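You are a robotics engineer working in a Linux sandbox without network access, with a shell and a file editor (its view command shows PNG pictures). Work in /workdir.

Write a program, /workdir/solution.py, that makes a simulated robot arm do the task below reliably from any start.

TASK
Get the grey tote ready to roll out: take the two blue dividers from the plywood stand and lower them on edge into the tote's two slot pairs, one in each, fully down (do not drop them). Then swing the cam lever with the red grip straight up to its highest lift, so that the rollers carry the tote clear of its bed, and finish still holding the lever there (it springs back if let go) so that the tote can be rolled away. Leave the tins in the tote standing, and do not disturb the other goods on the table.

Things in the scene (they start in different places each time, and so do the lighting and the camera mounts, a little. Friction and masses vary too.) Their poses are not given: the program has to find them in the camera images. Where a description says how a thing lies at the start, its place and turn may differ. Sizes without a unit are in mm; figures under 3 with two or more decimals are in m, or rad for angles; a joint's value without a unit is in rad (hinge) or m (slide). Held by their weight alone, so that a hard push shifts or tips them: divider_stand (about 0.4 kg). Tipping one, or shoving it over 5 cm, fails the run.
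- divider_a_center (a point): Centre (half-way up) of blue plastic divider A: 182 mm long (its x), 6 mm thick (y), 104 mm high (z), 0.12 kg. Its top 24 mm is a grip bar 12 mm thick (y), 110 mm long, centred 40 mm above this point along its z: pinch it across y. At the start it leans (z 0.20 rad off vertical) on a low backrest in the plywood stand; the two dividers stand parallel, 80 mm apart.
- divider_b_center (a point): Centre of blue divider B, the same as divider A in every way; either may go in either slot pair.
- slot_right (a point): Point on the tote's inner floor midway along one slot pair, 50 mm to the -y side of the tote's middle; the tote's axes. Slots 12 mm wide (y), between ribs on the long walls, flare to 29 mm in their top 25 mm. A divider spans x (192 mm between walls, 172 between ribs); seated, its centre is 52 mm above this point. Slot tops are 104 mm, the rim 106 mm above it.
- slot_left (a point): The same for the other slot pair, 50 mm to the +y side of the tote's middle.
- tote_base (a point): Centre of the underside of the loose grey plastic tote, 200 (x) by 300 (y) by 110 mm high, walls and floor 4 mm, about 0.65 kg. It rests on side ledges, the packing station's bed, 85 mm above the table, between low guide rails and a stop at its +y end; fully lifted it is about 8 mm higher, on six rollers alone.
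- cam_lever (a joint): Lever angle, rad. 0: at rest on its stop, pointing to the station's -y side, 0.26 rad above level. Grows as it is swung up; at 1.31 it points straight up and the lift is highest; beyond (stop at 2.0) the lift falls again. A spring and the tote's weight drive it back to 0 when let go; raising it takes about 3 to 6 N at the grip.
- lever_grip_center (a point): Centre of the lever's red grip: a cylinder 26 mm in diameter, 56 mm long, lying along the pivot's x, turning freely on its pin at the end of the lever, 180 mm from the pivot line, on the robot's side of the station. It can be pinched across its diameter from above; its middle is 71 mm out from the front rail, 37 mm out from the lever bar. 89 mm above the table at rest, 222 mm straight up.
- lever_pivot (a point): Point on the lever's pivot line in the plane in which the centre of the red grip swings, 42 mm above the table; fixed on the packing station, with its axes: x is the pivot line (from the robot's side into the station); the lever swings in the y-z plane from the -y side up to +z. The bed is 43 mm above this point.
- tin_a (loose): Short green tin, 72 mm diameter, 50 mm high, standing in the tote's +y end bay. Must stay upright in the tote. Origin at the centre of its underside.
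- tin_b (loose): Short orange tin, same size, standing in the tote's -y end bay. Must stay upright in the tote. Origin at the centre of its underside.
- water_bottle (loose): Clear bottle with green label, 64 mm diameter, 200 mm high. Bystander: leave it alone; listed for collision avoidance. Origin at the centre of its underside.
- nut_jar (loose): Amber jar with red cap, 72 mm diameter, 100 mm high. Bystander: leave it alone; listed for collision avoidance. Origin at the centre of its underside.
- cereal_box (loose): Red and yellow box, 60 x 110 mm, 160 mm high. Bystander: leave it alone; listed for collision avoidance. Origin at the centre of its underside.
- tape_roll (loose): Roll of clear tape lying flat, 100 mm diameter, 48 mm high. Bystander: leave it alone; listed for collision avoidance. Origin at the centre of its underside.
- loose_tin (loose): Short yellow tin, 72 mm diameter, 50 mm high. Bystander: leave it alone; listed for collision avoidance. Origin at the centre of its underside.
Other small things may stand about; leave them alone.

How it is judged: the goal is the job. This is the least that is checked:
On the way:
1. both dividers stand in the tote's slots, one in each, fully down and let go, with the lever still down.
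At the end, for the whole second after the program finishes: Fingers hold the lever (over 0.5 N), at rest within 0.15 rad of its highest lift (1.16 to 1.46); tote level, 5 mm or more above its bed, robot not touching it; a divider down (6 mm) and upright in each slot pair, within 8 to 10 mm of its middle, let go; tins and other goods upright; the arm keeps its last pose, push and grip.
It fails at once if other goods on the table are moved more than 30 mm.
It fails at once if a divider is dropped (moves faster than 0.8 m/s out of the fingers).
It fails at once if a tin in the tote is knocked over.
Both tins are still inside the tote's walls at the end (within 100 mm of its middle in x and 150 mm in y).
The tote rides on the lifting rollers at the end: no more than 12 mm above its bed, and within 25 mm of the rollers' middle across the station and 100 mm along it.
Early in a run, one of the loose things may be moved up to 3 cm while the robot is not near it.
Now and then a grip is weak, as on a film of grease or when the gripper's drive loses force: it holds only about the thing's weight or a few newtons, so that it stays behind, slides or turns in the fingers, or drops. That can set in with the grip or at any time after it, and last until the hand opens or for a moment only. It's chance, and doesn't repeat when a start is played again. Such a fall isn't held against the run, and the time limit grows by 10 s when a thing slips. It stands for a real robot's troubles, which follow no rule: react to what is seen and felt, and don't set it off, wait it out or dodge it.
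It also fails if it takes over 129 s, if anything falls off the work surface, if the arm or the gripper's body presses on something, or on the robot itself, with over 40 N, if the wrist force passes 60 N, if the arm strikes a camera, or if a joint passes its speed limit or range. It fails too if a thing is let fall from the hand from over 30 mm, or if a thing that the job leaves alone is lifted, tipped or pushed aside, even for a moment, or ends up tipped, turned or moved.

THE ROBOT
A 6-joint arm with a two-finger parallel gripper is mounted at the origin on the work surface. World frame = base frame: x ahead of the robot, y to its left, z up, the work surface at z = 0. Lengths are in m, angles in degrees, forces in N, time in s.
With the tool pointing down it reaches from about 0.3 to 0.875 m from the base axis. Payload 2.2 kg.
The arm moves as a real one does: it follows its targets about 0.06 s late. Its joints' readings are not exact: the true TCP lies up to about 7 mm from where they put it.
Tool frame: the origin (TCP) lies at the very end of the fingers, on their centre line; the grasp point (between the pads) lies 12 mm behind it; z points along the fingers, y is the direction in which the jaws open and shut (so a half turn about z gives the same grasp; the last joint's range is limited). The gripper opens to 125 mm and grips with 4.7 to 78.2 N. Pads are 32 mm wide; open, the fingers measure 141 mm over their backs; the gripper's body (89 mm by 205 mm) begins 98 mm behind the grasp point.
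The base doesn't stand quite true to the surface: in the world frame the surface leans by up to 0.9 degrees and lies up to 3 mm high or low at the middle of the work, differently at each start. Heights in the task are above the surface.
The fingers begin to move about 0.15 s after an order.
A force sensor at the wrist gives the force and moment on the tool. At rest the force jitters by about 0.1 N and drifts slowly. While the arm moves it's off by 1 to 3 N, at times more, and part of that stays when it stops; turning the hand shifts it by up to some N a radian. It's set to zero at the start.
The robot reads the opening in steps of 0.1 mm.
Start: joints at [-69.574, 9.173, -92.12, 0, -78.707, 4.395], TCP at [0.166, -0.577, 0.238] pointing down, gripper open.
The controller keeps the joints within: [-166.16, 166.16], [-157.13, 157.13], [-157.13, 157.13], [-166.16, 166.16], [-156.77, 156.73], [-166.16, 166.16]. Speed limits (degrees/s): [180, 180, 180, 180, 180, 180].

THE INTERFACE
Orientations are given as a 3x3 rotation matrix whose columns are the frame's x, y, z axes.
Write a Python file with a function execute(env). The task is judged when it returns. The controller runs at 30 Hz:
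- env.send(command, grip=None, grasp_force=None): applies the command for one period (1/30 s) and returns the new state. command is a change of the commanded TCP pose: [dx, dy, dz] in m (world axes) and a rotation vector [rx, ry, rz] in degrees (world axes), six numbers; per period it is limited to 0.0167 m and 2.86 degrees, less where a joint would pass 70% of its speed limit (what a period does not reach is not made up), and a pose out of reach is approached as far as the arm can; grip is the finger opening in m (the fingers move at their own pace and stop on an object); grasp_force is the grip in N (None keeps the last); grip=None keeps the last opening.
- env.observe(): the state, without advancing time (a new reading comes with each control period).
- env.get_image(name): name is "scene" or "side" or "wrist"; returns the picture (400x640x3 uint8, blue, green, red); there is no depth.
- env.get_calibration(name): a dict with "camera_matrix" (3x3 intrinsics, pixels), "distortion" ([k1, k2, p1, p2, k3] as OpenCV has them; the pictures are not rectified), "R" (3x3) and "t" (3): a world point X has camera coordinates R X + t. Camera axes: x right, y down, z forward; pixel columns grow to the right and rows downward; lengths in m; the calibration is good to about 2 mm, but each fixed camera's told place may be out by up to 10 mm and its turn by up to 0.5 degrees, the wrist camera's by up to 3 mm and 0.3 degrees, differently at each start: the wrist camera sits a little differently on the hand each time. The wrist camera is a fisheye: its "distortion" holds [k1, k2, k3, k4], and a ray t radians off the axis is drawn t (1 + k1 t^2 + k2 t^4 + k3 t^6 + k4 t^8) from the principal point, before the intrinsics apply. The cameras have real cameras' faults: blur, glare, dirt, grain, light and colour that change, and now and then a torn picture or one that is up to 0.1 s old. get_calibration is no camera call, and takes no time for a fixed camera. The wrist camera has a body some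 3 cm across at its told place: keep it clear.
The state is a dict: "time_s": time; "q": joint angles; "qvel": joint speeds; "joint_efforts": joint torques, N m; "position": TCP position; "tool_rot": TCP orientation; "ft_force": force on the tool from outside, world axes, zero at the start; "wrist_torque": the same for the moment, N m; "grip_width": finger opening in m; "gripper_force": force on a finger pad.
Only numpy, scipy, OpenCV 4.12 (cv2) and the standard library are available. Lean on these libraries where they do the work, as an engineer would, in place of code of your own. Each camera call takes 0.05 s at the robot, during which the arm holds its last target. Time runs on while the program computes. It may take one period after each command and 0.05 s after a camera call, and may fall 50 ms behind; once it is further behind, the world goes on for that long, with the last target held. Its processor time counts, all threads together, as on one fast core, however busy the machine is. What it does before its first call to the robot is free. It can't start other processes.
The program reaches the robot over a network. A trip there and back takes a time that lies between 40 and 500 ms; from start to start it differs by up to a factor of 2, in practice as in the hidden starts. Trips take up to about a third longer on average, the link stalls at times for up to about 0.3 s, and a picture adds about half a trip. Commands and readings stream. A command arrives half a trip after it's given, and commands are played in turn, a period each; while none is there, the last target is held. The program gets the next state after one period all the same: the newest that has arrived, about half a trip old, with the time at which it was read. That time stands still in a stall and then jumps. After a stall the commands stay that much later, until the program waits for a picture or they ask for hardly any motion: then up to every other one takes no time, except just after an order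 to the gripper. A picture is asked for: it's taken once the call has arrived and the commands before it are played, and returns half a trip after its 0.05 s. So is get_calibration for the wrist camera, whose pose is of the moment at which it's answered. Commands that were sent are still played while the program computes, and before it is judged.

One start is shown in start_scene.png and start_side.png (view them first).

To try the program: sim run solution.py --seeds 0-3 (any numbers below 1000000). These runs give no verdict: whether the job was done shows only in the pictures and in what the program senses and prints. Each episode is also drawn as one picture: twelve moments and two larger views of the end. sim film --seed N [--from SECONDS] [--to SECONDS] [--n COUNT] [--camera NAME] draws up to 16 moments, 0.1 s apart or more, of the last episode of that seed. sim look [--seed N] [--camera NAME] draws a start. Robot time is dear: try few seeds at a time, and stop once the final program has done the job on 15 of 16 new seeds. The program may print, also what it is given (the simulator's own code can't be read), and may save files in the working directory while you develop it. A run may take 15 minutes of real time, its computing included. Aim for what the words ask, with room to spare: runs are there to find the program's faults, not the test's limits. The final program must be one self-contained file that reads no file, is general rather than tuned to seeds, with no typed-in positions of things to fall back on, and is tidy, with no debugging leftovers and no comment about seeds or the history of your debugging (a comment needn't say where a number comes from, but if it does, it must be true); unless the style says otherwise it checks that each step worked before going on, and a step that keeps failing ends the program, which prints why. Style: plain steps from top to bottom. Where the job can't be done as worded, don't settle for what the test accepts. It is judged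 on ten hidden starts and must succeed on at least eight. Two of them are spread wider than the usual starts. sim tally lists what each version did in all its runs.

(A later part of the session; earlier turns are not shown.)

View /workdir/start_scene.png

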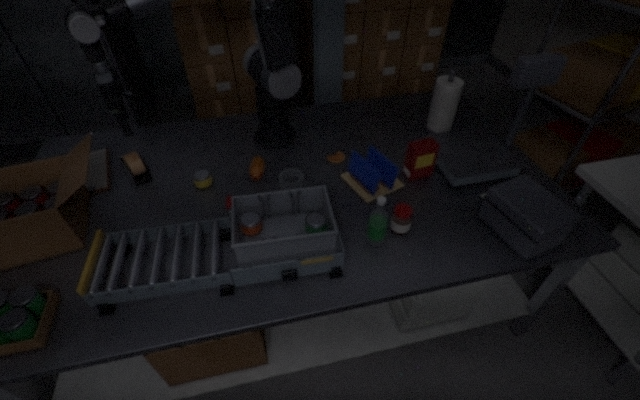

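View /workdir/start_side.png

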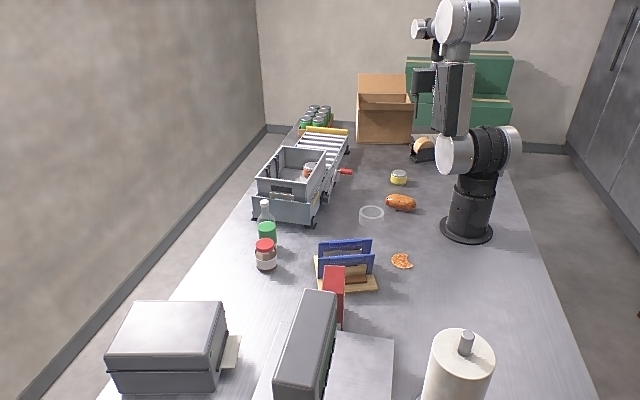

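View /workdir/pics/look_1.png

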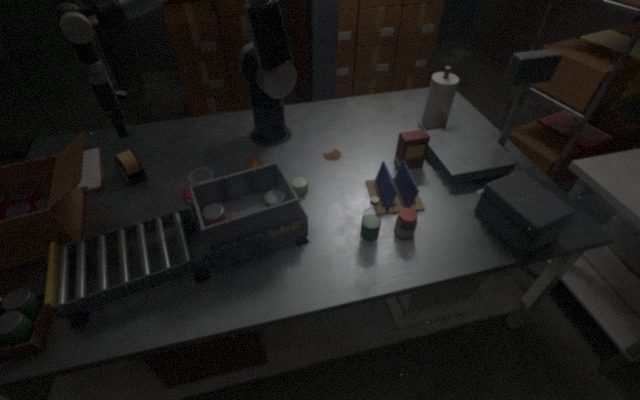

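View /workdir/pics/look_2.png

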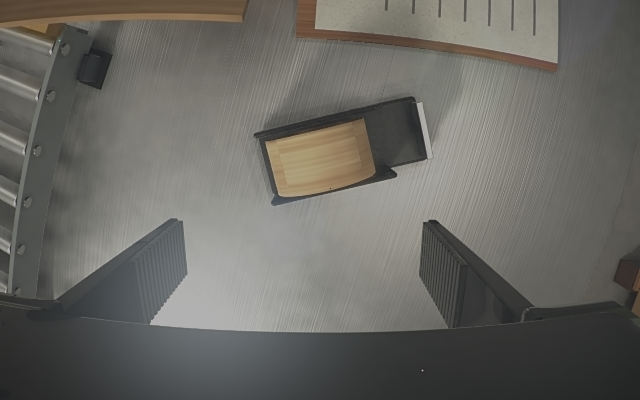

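```bash
cd /workdir; mkdir -p d; cat > probe.py <<'E'
import numpy as np, cv2, pickle, time, os
from scipy.spatial.transform import Rotation as Rot
np.set_printoptions(precision=4,suppress=True)
def execute(env):
    s=env.observe(); print(s)
    out=[]
    for n in ('scene','side','wrist'):
        c=env.get_calibration(n); print(n,c); out.append((n,env.get_image(n),c,env.observe()))
    P=np.array(s['position']);R=np.array(s['tool_rot'])
    print('cam in tool',R.T@(-np.array(c['R']).T@c['t']-P), R.T@np.array(c['R']).T)
    def move(p,Rn,v=.3):
        nonlocal P,R
        rv=Rot.from_matrix(Rn@R.T).as_rotvec(degrees=True)
        n=int(30*max(np.linalg.norm(p-P)/v,np.linalg.norm(rv)/45)*1.5)+2
        u=np.linspace(0,1,n+1);u=u*u*(3-2*u)
        for d in np.diff(u): s=env.send(np.r_[(p-P)*d,rv*d])
        P,R=p,Rn
        for i in range(15): s=env.send(np.zeros(6))
        print(s['time_s'],s['position'],p,s['q'],s['ft_force'])
    def down(a):
        a=np.radians(a); return np.array([[np.cos(a),np.sin(a),0],[np.sin(a),-np.cos(a),0],[0,0,-1]])
    a0=np.degrees(np.arctan2(R[1,0],R[0,0]));print(a0)
    move(P+[0,0,.14],R)
    for p,da in (([.42,-.25,.38],74),([.45,0,.38],74),([.40,.3,.38],100)):
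        move(np.array(p),down(a0+da))
        t=env.observe()['time_s']
        out.append(('wrist',env.get_image('wrist'),env.get_calibration('wrist'),env.observe()))
        print('dt',env.send(np.zeros(6))['time_s']-t)
    k=len(os.listdir('d'))
    pickle.dump(out,open(f'd/p{int(time.time()*10)%10000000}.pkl','wb'))
E
sim run probe.py --seeds 0; ls d
```

```text
seed 0: ran (13.41 s)
  peaks (forces smoothed over 0.04 s; joint_speed as a share of its limit): {'wrist_N': 4.4, 'joint_speed': 0.21}
  printed:
    {'time_s': 0.0, 'q': array([-69.5672,   9.5219, -92.6929,   0.1389, -78.695 ,   4.3943]), 'qvel': array([ 0.0126,  0.3426, -0.7012,  0.0793, -0.1827, -0.0017]), 'joint_efforts': array([ -0.169 , -39.1776,  30.1031,  -1.8521,  -0.0782,   0.0024]), 'position': array([ 0.1647, -0.571 ,  0.2294]), 'tool_rot': array([[ 0.2758, -0.9612, -0.0033],
           [-0.9611, -0.2758,  0.0157],
           [-0.016 , -0.0011, -0.9999]]), 'ft_force': array([0., 0., 0.]), 'wrist_torque': array([-0.0001, -0.0011,  0.0007]), 'gripper_force': 0.0, 'grip_width': 0.12500799999999998}
    scene {'camera_matrix': array([[358.1667,   0.    , 320.3333],
           [  0.    , 358.    , 199.8333],
           [  0.    ,   0.    ,   1.    ]]), 'distortion': array([-0.028 ,  0.0185,  0.    ,  0.    ,  0.    ]), 'R': array([[ 0.2225,  0.9748,  0.015 ],
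           [ 0.7026, -0.1497, -0.6956],
           [-0.6759,  0.1653, -0.7182]]), 't': array([-0.2203, -0.3247,  1.7487])}
    side {'camera_matrix': array([[399.5,   0. , 321.1],
           [  0. , 399.5, 208.5],
           [  0. ,   0. ,   1. ]]), 'distortion': array([0.0338, 0.    , 0.    , 0.    , 0.    ]), 'R': array([[-0.9734, -0.2283,  0.0177],
           [-0.139 ,  0.5278, -0.8379],
           [ 0.1819, -0.8181, -0.5455]]), 't': array([0.5815, 0.0993, 1.5393])}
    wrist {'camera_matrix': array([[419.3,   0. , 319.5],
           [  0. , 419. , 199.5],
           [  0. ,   0. ,   1. ]]), 'distortion': array([-0.012,  0.   ,  0.   ,  0.   ]), 'R': array([[-0.9615, -0.2748, -0.0011],
           [-0.2676,  0.9354,  0.2311],
           [-0.0625,  0.2225, -0.9729]]), 't': array([-0.0087,  0.5475,  0.5747])}
    cam in tool [ 0.0679  0.0105 -0.2043] [[-0.001  -0.9765 -0.2155]
     [ 1.     -0.001  -0.0002]
     [-0.     -0.2155  0.9765]]
    -73.98935902983675
    2.725 [ 0.1658 -0.5764  0.3776] [ 0.1647 -0.571   0.3694] [-69.575    7.8341 -78.8856   0.0242 -93.3573   4.3948] [-0.1452  0.0299 -1.3443]
    5.75 [ 0.421  -0.2555  0.389 ] [ 0.42 -0.25  0.38] [-26.1778  -8.2441 -93.6908   0.3426 -93.7044 -26.2008] [-1.025  -0.252  -0.4498]
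    dt 0.7249999999999996
    8.275 [ 0.4502 -0.0051  0.389 ] [0.45 0.   0.38] [  5.3347 -14.3088 -98.9201  -0.1489 -94.5582   5.222 ] [-1.1468 -0.1831 -0.3961]
    dt 0.7999999999999989
    11.1333 [0.4007 0.2944 0.3887] [0.4  0.3  0.38] [ 41.8794  -7.5937 -93.2129  -0.3365 -93.5773  15.7782] [-1.4811 -0.6221 -0.4801]
    dt 0.7416999999999998
seed 0 drawn, picture: /workdir/pics/film_1_0.png
1 run
p2182331.pkl
```

```bash
cd /workdir; cat > show.py <<'E'
import pickle,sys,cv2,numpy as np
o=pickle.load(open(sys.argv[1],'rb'))
ims=[x[1] for x in o]
if len(ims)%2: ims.append(ims[0]*0)
cv2.imwrite('v.png',np.vstack([np.hstack(ims[i:i+2]) for i in range(0,len(ims),2)]))
E
python3 show.py d/p*.pkl
```

View /workdir/v.png

View /workdir/pics/film_1_0.png

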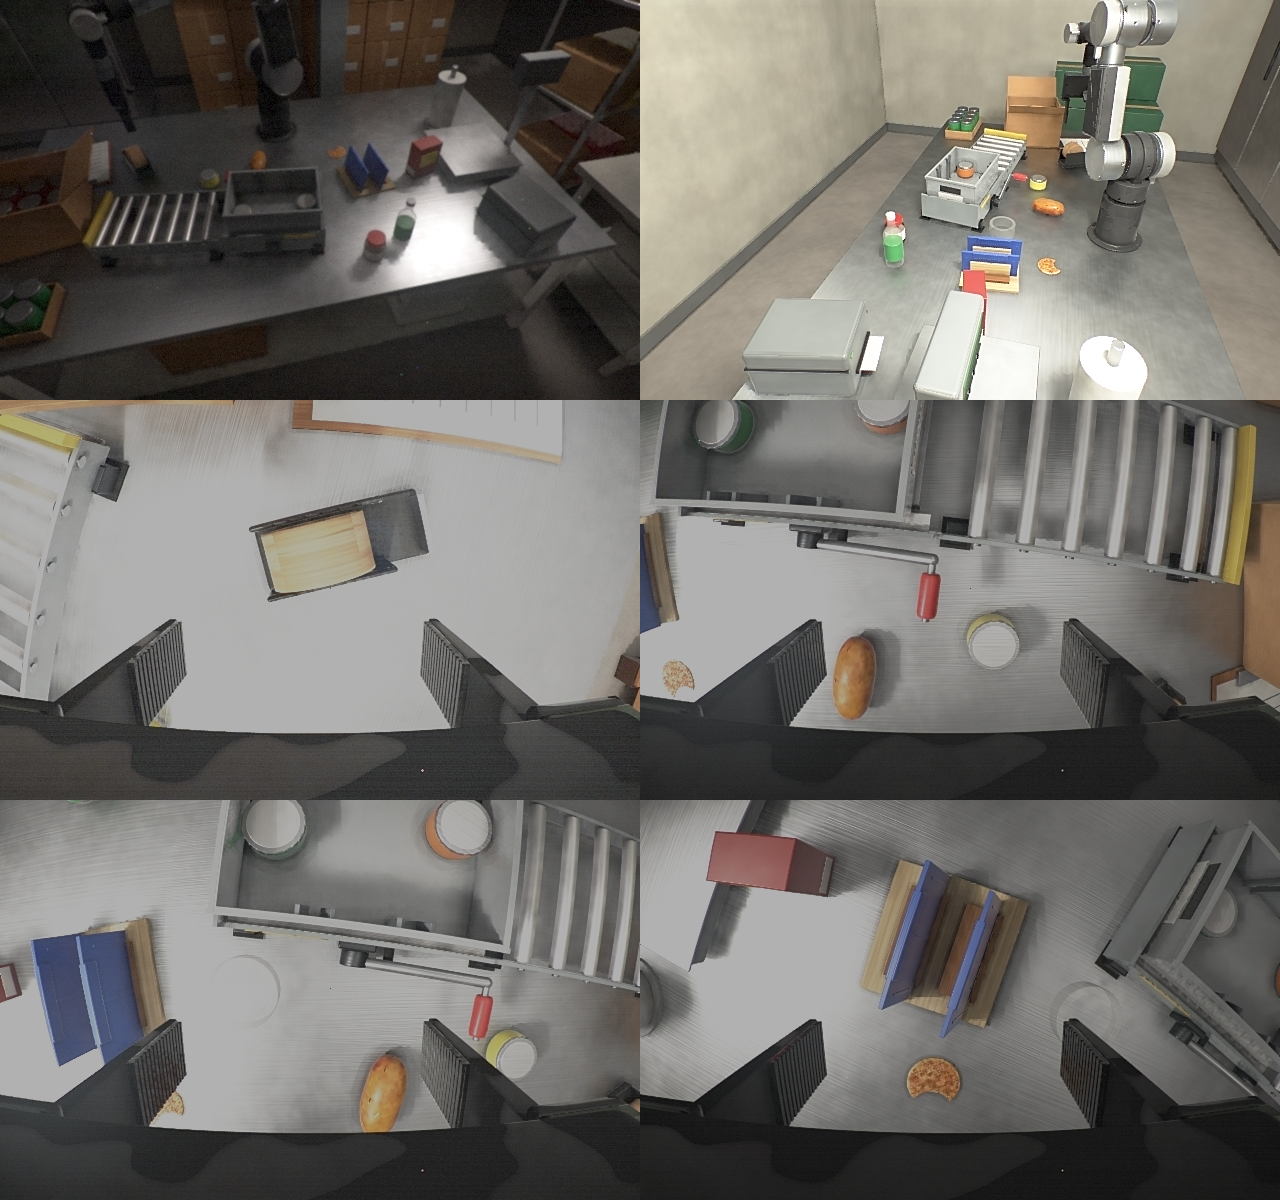

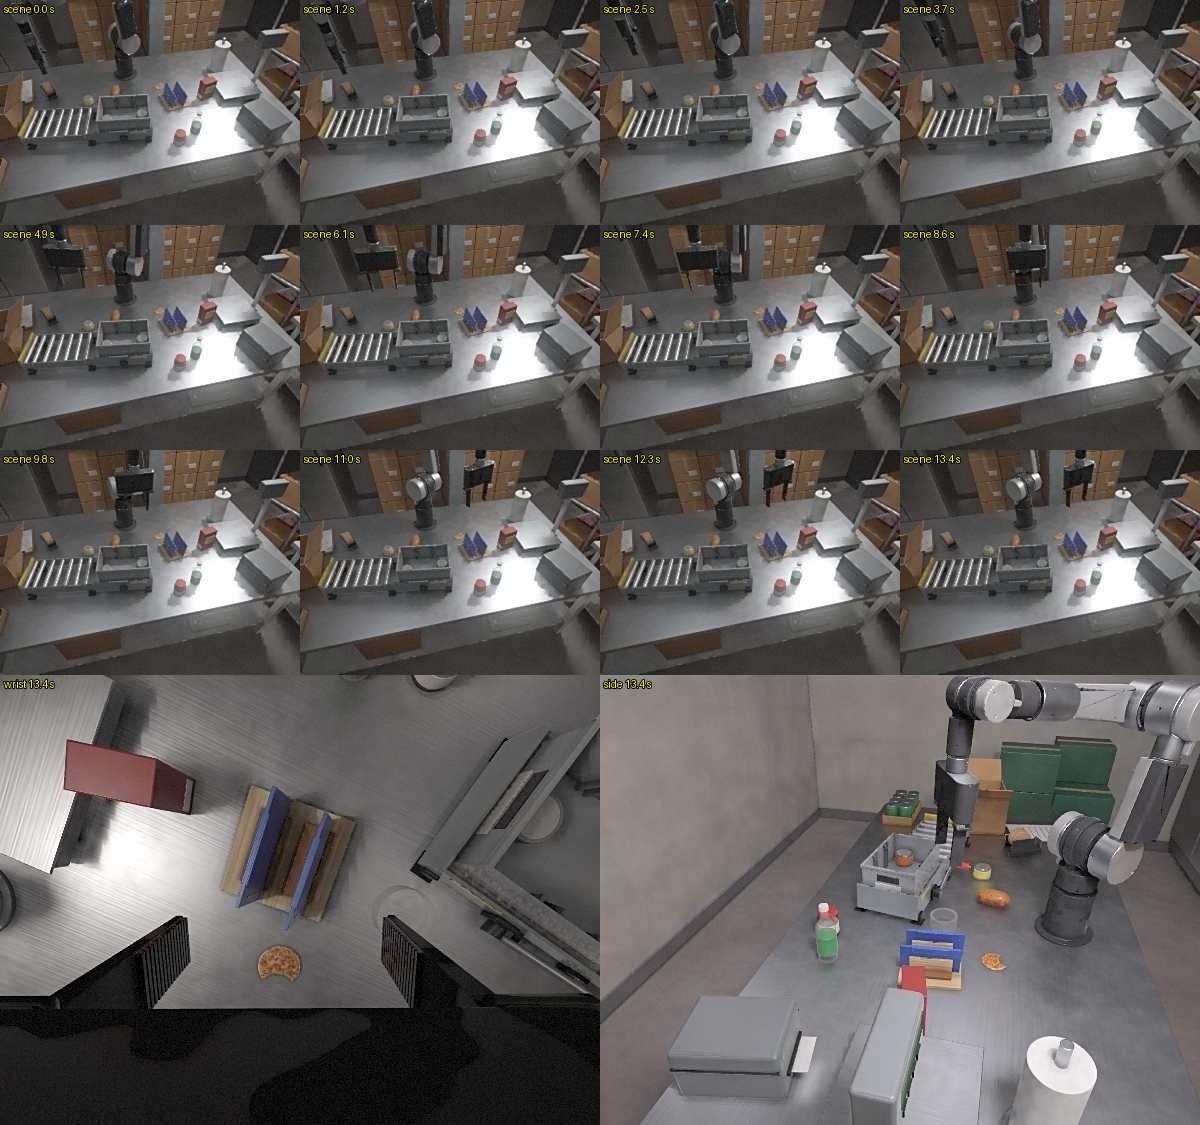

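```bash
cd /workdir; for s in 3 4 5 6 7 8 9 10; do sim look --seed $s --camera side >/dev/null; done; python3 -c "
import cv2,numpy as np
ims=[cv2.imread(f'pics/look_{s}.png') for s in range(3,11)]
cv2.imwrite('v.png',np.vstack([np.hstack(ims[i:i+2]) for i in range(0,len(ims),2)]))
import pickle,glob
o=pickle.load(open(glob.glob('d/p*')[0],'rb'))
cv2.imwrite('v2.png',np.hstack([cv2.resize(o[5][1][30:260,190:420],None,fx=3.5,fy=3.5,interpolation=cv2.INTER_CUBIC),cv2.resize(o[4][1][80:310,0:230],None,fx=3.5,fy=3.5,interpolation=cv2.INTER_CUBIC)]))
"
```

View /workdir/v.png

View /workdir/v2.png

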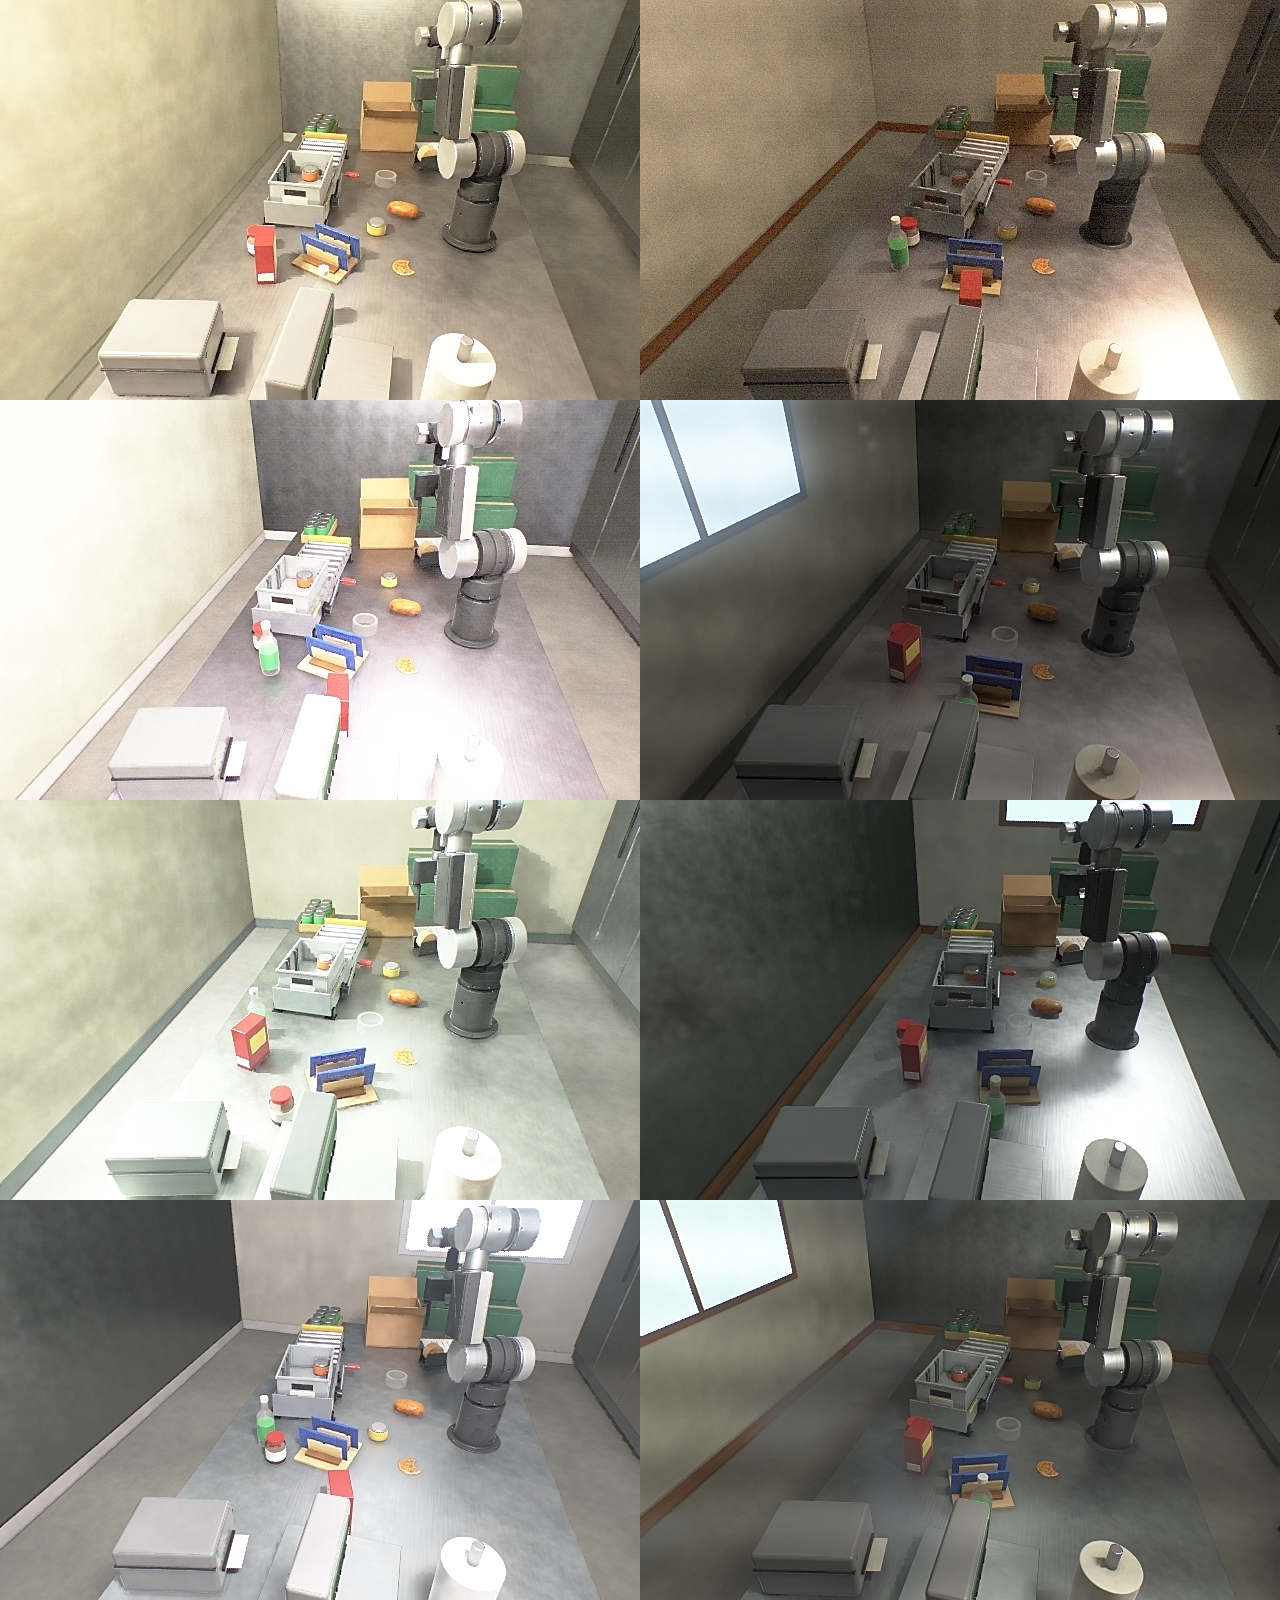

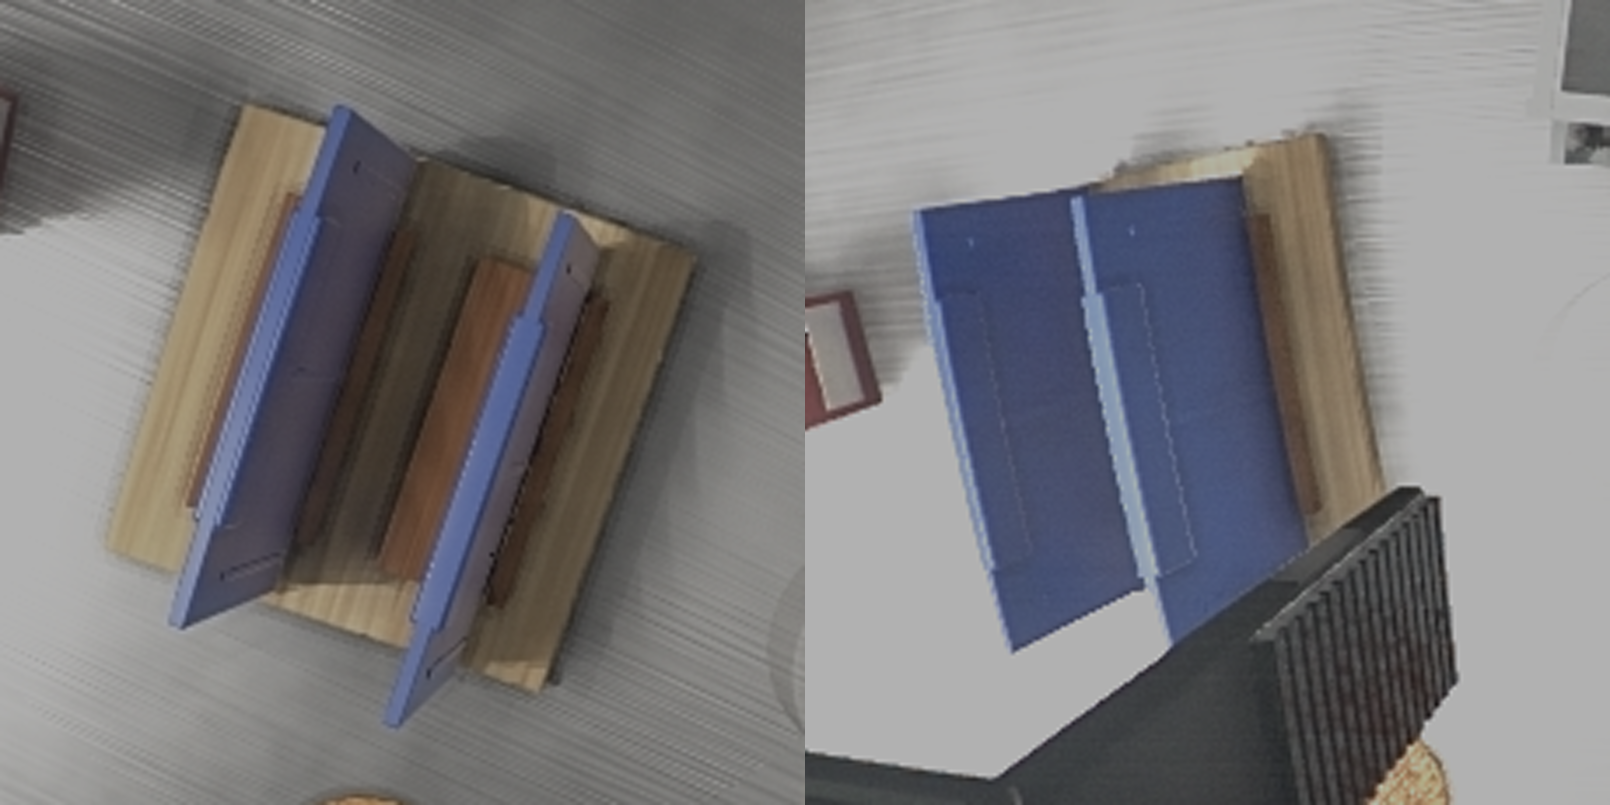

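```bash
cd /workdir; cat > probe.py <<'E'
import numpy as np, cv2, pickle, time, os
from scipy.spatial.transform import Rotation as Rot
np.set_printoptions(precision=4,suppress=True)
def execute(env):
    out=[]
    for n in ('scene','side'):
        c=env.get_calibration(n); out.append((n,env.get_image(n),c,env.observe()))
    for i in range(15): s=env.send(np.zeros(6))
    P=np.array(s['position']);R=np.array(s['tool_rot']);print(P)
    def move(p,Rn,v=.35):
        nonlocal P,R
        rv=Rot.from_matrix(Rn@R.T).as_rotvec(degrees=True)
        n=int(30*max(np.linalg.norm(p-P)/v,np.linalg.norm(rv)/50)*1.5)+2
        u=np.linspace(0,1,n+1);u=u*u*(3-2*u)
        for d in np.diff(u): s=env.send(np.r_[(p-P)*d,rv*d])
        P,R=p,Rn
        for i in range(10): s=env.send(np.zeros(6))
    def down(a,t=0):
        a=np.radians(a); return np.array([[np.cos(a),np.sin(a),0],[np.sin(a),-np.cos(a),0],[0,0,-1]])@Rot.from_euler('y',t,degrees=True).as_matrix()
    move(P+[0,0,.14],R)
    for p,a,t in (([.52,-.12,.45],0,15),([.58,-.16,.32],0,5),([.58,-.02,.32],0,5),([.42,.25,.45],20,5),([.38,.34,.3],0,0)):
        move(np.array(p),down(a,t))
        im=env.get_image('wrist');c=env.get_calibration('wrist');s=env.observe()
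        out.append(('wrist',im,c,s))
        print(s['time_s'],s['position']-p,s['q'],s['tool_rot'].T@(-np.array(c['R']).T@c['t']-s['position']),Rot.from_matrix(s['tool_rot'].T@c['R'].T).as_euler('xyz',degrees=True))
    pickle.dump(out,open(f'd/q{int(time.time()*100)%100000000}.pkl','wb'))
E
sim run probe.py --seeds 3-7; ls d; python3 -c "
import cv2,numpy as np,pickle,glob
O=[pickle.load(open(f,'rb')) for f in sorted(glob.glob('d/q*'))]
cv2.imwrite('v.png',np.vstack([np.hstack([o[i][1] for i in (2,3,6)]) for o in O]))
"
```

View /workdir/v.png

```text
seed 3: ran (15.86 s)
  peaks (forces smoothed over 0.04 s; joint_speed as a share of its limit): {'wrist_N': 7.39, 'joint_speed': 0.3}
  printed:
    [ 0.1647 -0.5707  0.2291]
    6.0417 [ 0.001  -0.0059  0.0094] [-10.7882 -15.0013 -93.2642   2.877  -86.0362 -10.6161] [ 0.068   0.0104 -0.2046] [-12.4131   0.0005  90.0518]
    7.8583 [ 0.0016 -0.0064  0.0109] [-12.3957   2.6426 -89.4516   1.2152 -81.9069 -12.4935] [ 0.068   0.0104 -0.2046] [-12.4131   0.0005  90.0518]
    9.725 [ 0.0009 -0.0064  0.0092] [  2.1393  -0.7224 -93.1934  -0.3169 -81.5864   2.1869] [ 0.068   0.0104 -0.2046] [-12.413    0.0006  90.0514]
    12.4083 [ 0.0011 -0.006   0.0093] [ 36.9774 -12.5125 -90.3579  -1.8181 -96.4653  16.6728] [ 0.068   0.0104 -0.2046] [-12.4131   0.0004  90.0518]
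    14.4 [ 0.0012 -0.006   0.0095] [  47.014    -6.1089 -100.2501   -0.7632  -85.24     47.0722] [ 0.068   0.0104 -0.2046] [-12.413    0.0004  90.0517]
seed 4: ran (14.89 s)
  peaks (forces smoothed over 0.04 s; joint_speed as a share of its limit): {'wrist_N': 7.19, 'joint_speed': 0.3}
  printed:
    [ 0.1665 -0.5763  0.2383]
    5.7333 [-0.0009 -0.0005  0.0001] [ -9.9032 -14.8426 -93.9933   2.4093 -86.0403  -9.7709] [ 0.068   0.0104 -0.2046] [-12.4125   0.001   90.0519]
    7.425 [-0.0002 -0.0005  0.0017] [-11.6579   3.0895 -89.927    0.871  -81.886  -11.783 ] [ 0.068   0.0104 -0.2046] [-12.413    0.0005  90.0517]
    9.125 [-0.001 -0.001 -0.   ] [  2.7457  -0.0316 -93.4263  -0.4085 -81.6305   2.8042] [ 0.068   0.0104 -0.2046] [-12.4129   0.0004  90.0515]
    11.6417 [-0.0008 -0.0004  0.0001] [ 37.4938 -11.6723 -90.5549  -1.6377 -96.3716  17.2261] [ 0.068   0.0104 -0.2046] [-12.413    0.0005  90.0518]
    13.475 [-0.0004 -0.0004  0.0006] [  47.0901   -4.9235 -100.0152   -0.118   -84.96     47.0856] [ 0.068   0.0104 -0.2046] [-12.4132   0.0007  90.0517]
seed 5: ran (15.07 s)
  peaks (forces smoothed over 0.04 s; joint_speed as a share of its limit): {'wrist_N': 8.38, 'joint_speed': 0.3}
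  printed:
    [ 0.1646 -0.5709  0.2292]
    5.9167 [ 0.0011 -0.0057  0.0093] [-10.7619 -14.9808 -93.2518   2.875  -86.055  -10.6006] [ 0.068   0.0104 -0.2046] [-12.413    0.0006  90.0517]
    7.6167 [ 0.0016 -0.0063  0.0109] [-12.3847   2.6617 -89.431    1.2129 -81.9221 -12.4817] [ 0.068   0.0104 -0.2046] [-12.4125   0.001   90.0522]
    9.2583 [ 0.0009 -0.0064  0.0091] [  2.1527  -0.695  -93.1774  -0.3333 -81.6061   2.1934] [ 0.068   0.0104 -0.2046] [-12.4132   0.0007  90.0515]
    11.775 [ 0.0011 -0.0058  0.0092] [ 36.9775 -12.4782 -90.3348  -1.8045 -96.4678  16.672 ] [ 0.068   0.0104 -0.2046] [-12.4133   0.0005  90.0516]
    13.6417 [ 0.0013 -0.0057  0.0097] [  47.0128   -6.0769 -100.2014   -0.7393  -85.2451   47.0589] [ 0.068   0.0104 -0.2046] [-12.4129   0.0004  90.0516]
seed 6: ran (16.27 s)
  peaks (forces smoothed over 0.04 s; joint_speed as a share of its limit): {'wrist_N': 8.18, 'joint_speed': 0.3}
  printed:
    [ 0.1644 -0.5708  0.2292]
    6.125 [ 0.0013 -0.0057  0.0093] [-10.7734 -14.967  -93.2391   2.8922 -86.0376 -10.6245] [ 0.068   0.0104 -0.2046] [-12.4129   0.0005  90.0516]
    8.0667 [ 0.0016 -0.0064  0.0107] [-12.4019   2.6725 -89.44     1.2267 -81.9103 -12.5022] [ 0.068   0.0104 -0.2046] [-12.413    0.0005  90.0517]
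    9.9833 [ 0.0011 -0.0062  0.0091] [  2.1446  -0.6852 -93.1668  -0.2977 -81.5859   2.1702] [ 0.068   0.0104 -0.2046] [-12.4132   0.0029  90.052 ]
    12.7083 [ 0.0014 -0.0059  0.0093] [ 36.9551 -12.4796 -90.333   -1.8142 -96.4521  16.6415] [ 0.068   0.0104 -0.2046] [-12.4138   0.0009  90.0517]
    14.5917 [ 0.0017 -0.0061  0.0096] [  46.9715   -6.086  -100.2194   -0.7696  -85.2264   47.0374] [ 0.0678  0.0102 -0.2045] [-12.4353  -0.0063  90.0292]
seed 7: ran (16.32 s)
  peaks (forces smoothed over 0.04 s; joint_speed as a share of its limit): {'wrist_N': 7.32, 'joint_speed': 0.3}
  printed:
    [ 0.1664 -0.5755  0.2346]
    6.275 [-0.0008 -0.0011  0.0039] [-10.0692 -15.0531 -93.8121   2.5445 -86.0644  -9.927 ] [ 0.068   0.0104 -0.2046] [-12.4131   0.0005  90.0516]
    8.1833 [-0.0003 -0.0016  0.005 ] [-11.8372   2.7841 -89.8998   0.9859 -81.8937 -11.927 ] [ 0.068   0.0104 -0.2047] [-12.4096   0.0015  90.0516]
    10.025 [-0.0009 -0.0018  0.0038] [  2.6667  -0.4218 -93.4378  -0.4029 -81.6209   2.725 ] [ 0.068   0.0104 -0.2046] [-12.4129   0.0004  90.0518]
    12.7833 [-0.0008 -0.001   0.0039] [ 37.5194 -11.9779 -90.4451  -1.7446 -96.4273  17.2109] [ 0.068   0.0104 -0.2046] [-12.412    0.0008  90.0522]
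    14.8667 [-0.0007 -0.0012  0.004 ] [  47.2448   -5.3334 -100.0686   -0.3695  -85.08     47.2566] [ 0.068   0.0104 -0.2046] [-12.4129   0.0004  90.0516]
seed 3 drawn, picture: /workdir/pics/film_6_3.png
seed 4 drawn, picture: /workdir/pics/film_6_4.png
seed 5 drawn, picture: /workdir/pics/film_6_5.png
seed 6 drawn, picture: /workdir/pics/film_6_6.png
seed 7 drawn, picture: /workdir/pics/film_6_7.png
5 run
p2182331.pkl
q21836959.pkl
q21837044.pkl
q21837080.pkl
q21837228.pkl
q21839010.pkl
```

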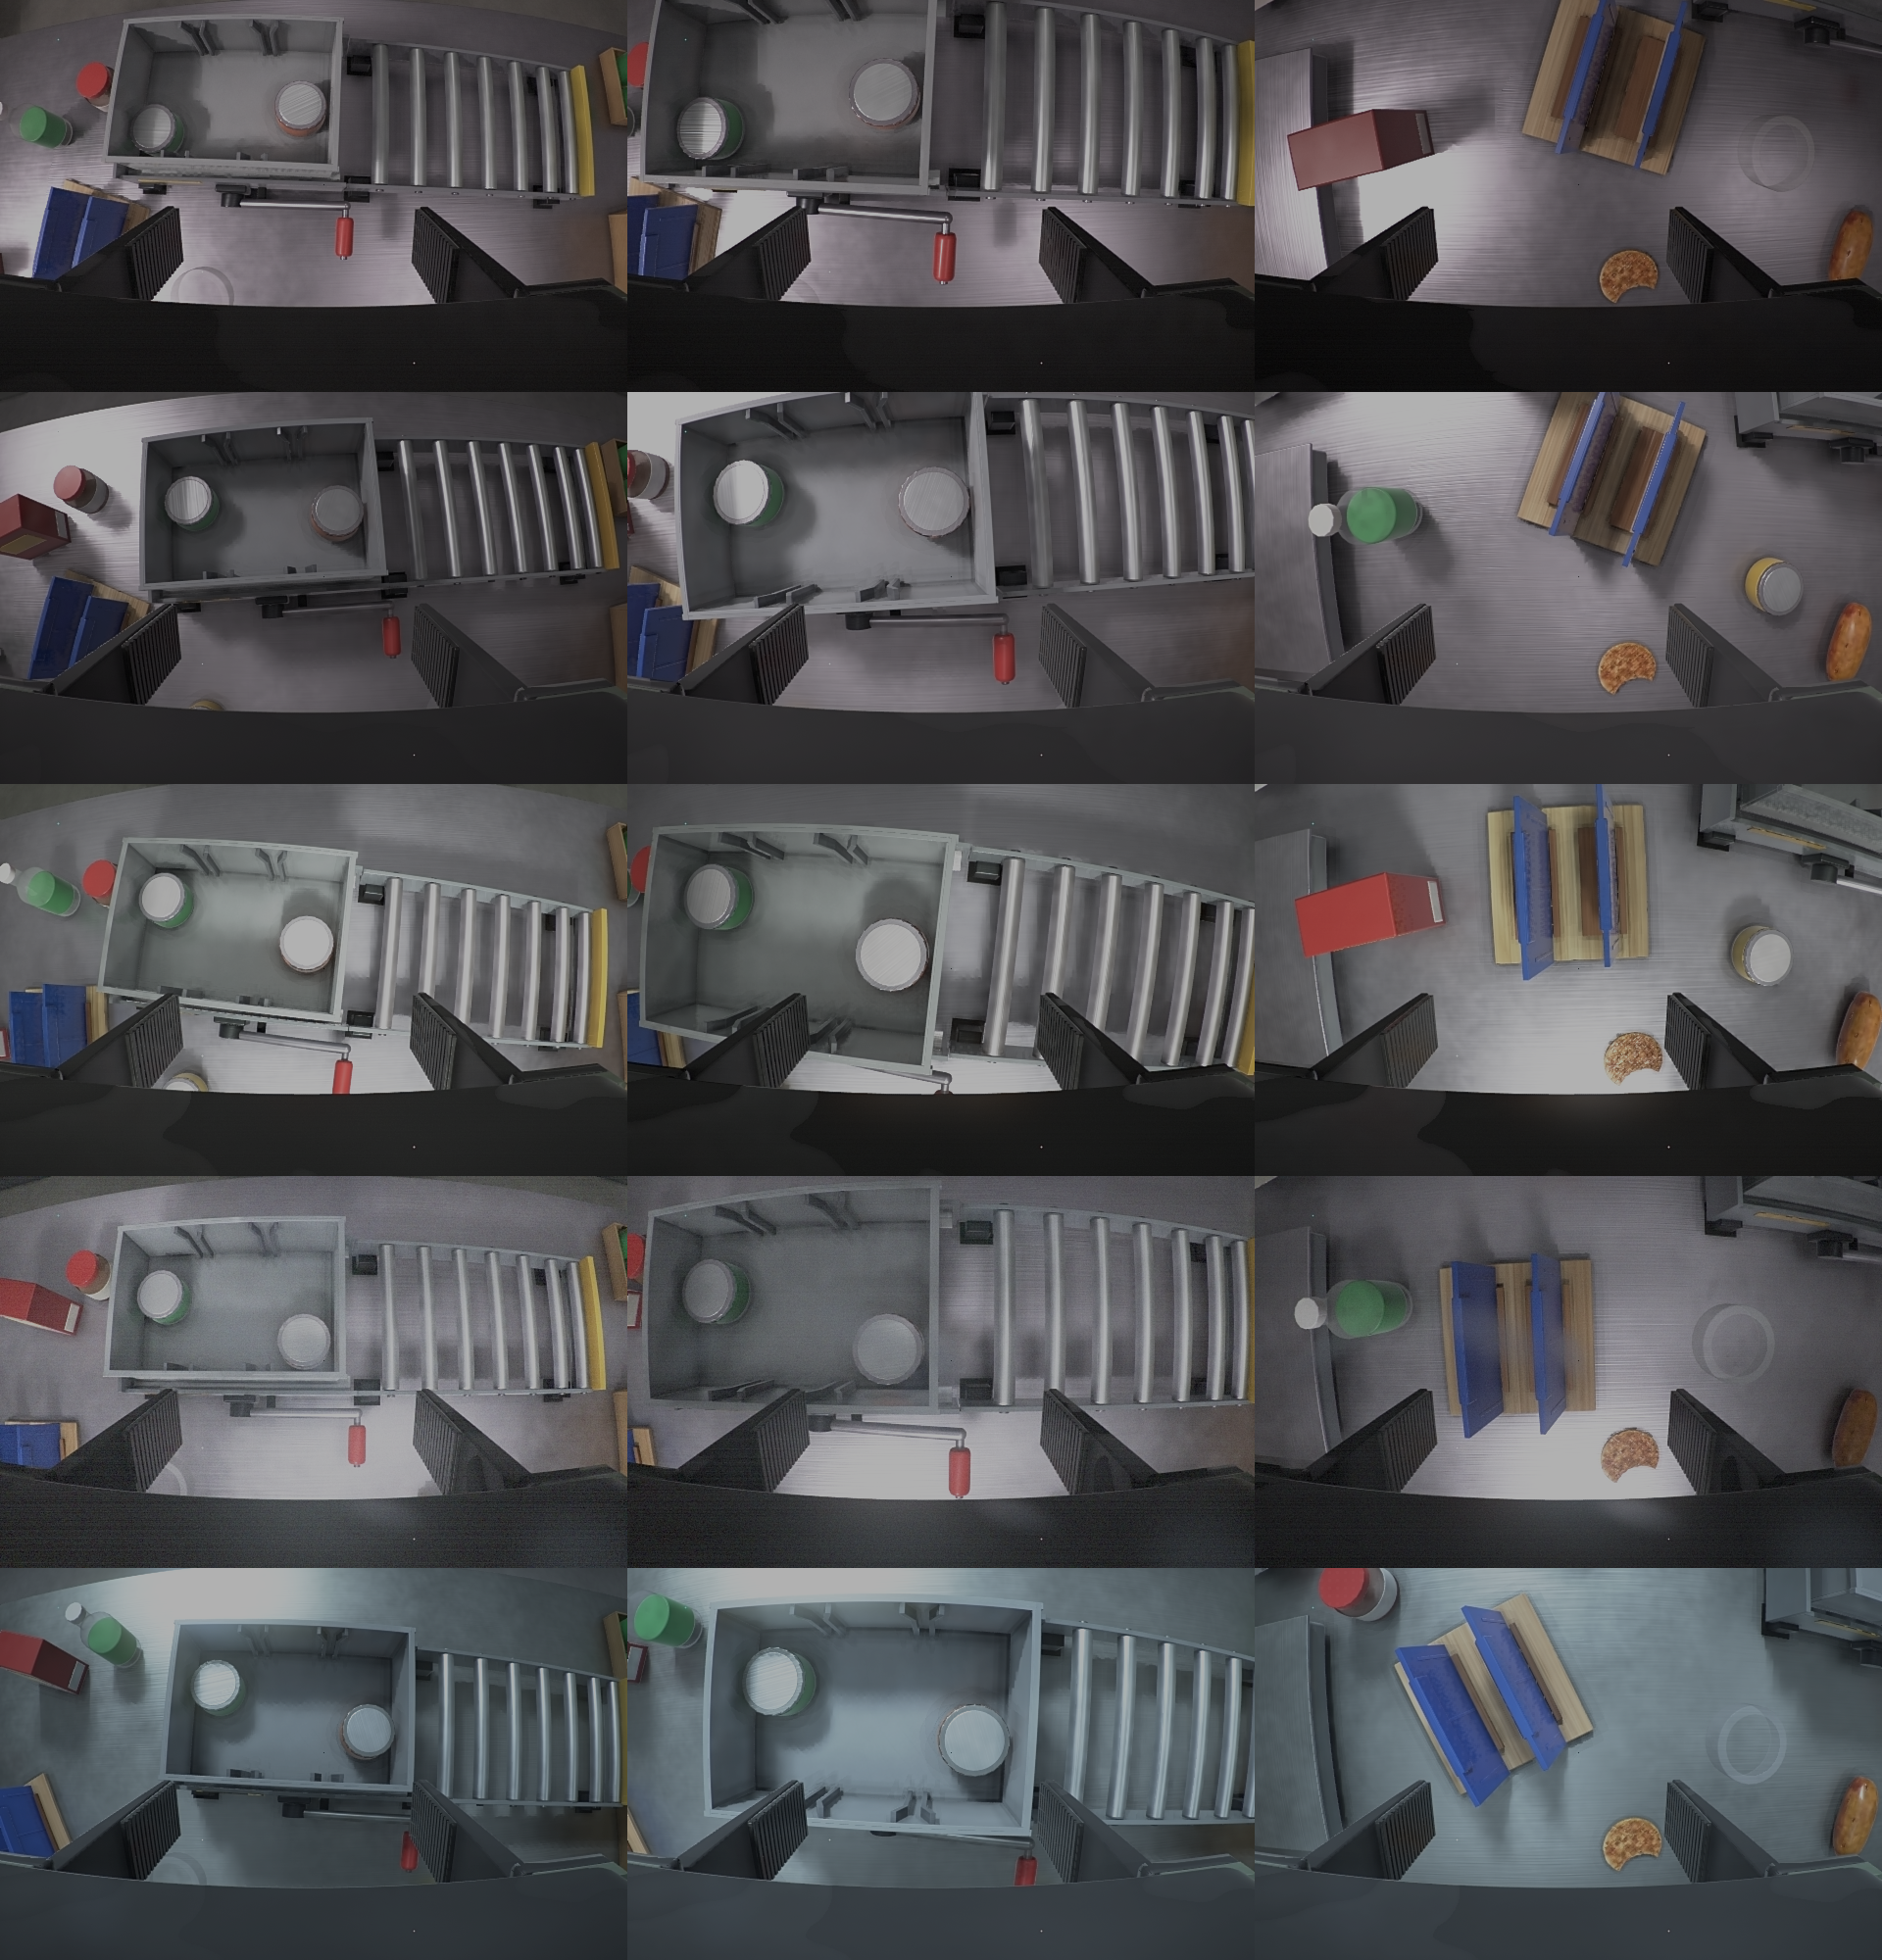

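```bash
cd /workdir; python3 -c "
import cv2,numpy as np,pickle,glob
O=[pickle.load(open(f,'rb')) for f in sorted(glob.glob('d/q*'))]
def z(im,f=3): return cv2.resize(cv2.convertScaleAbs(im,alpha=1.4),None,fx=f,fy=f,interpolation=cv2.INTER_CUBIC)
cv2.imwrite('v.png',np.vstack([z(O[4][3][1][10:330,40:520],3.4),z(O[2][4][1][10:330,100:580],3.4)]))
"
```

View /workdir/v.png

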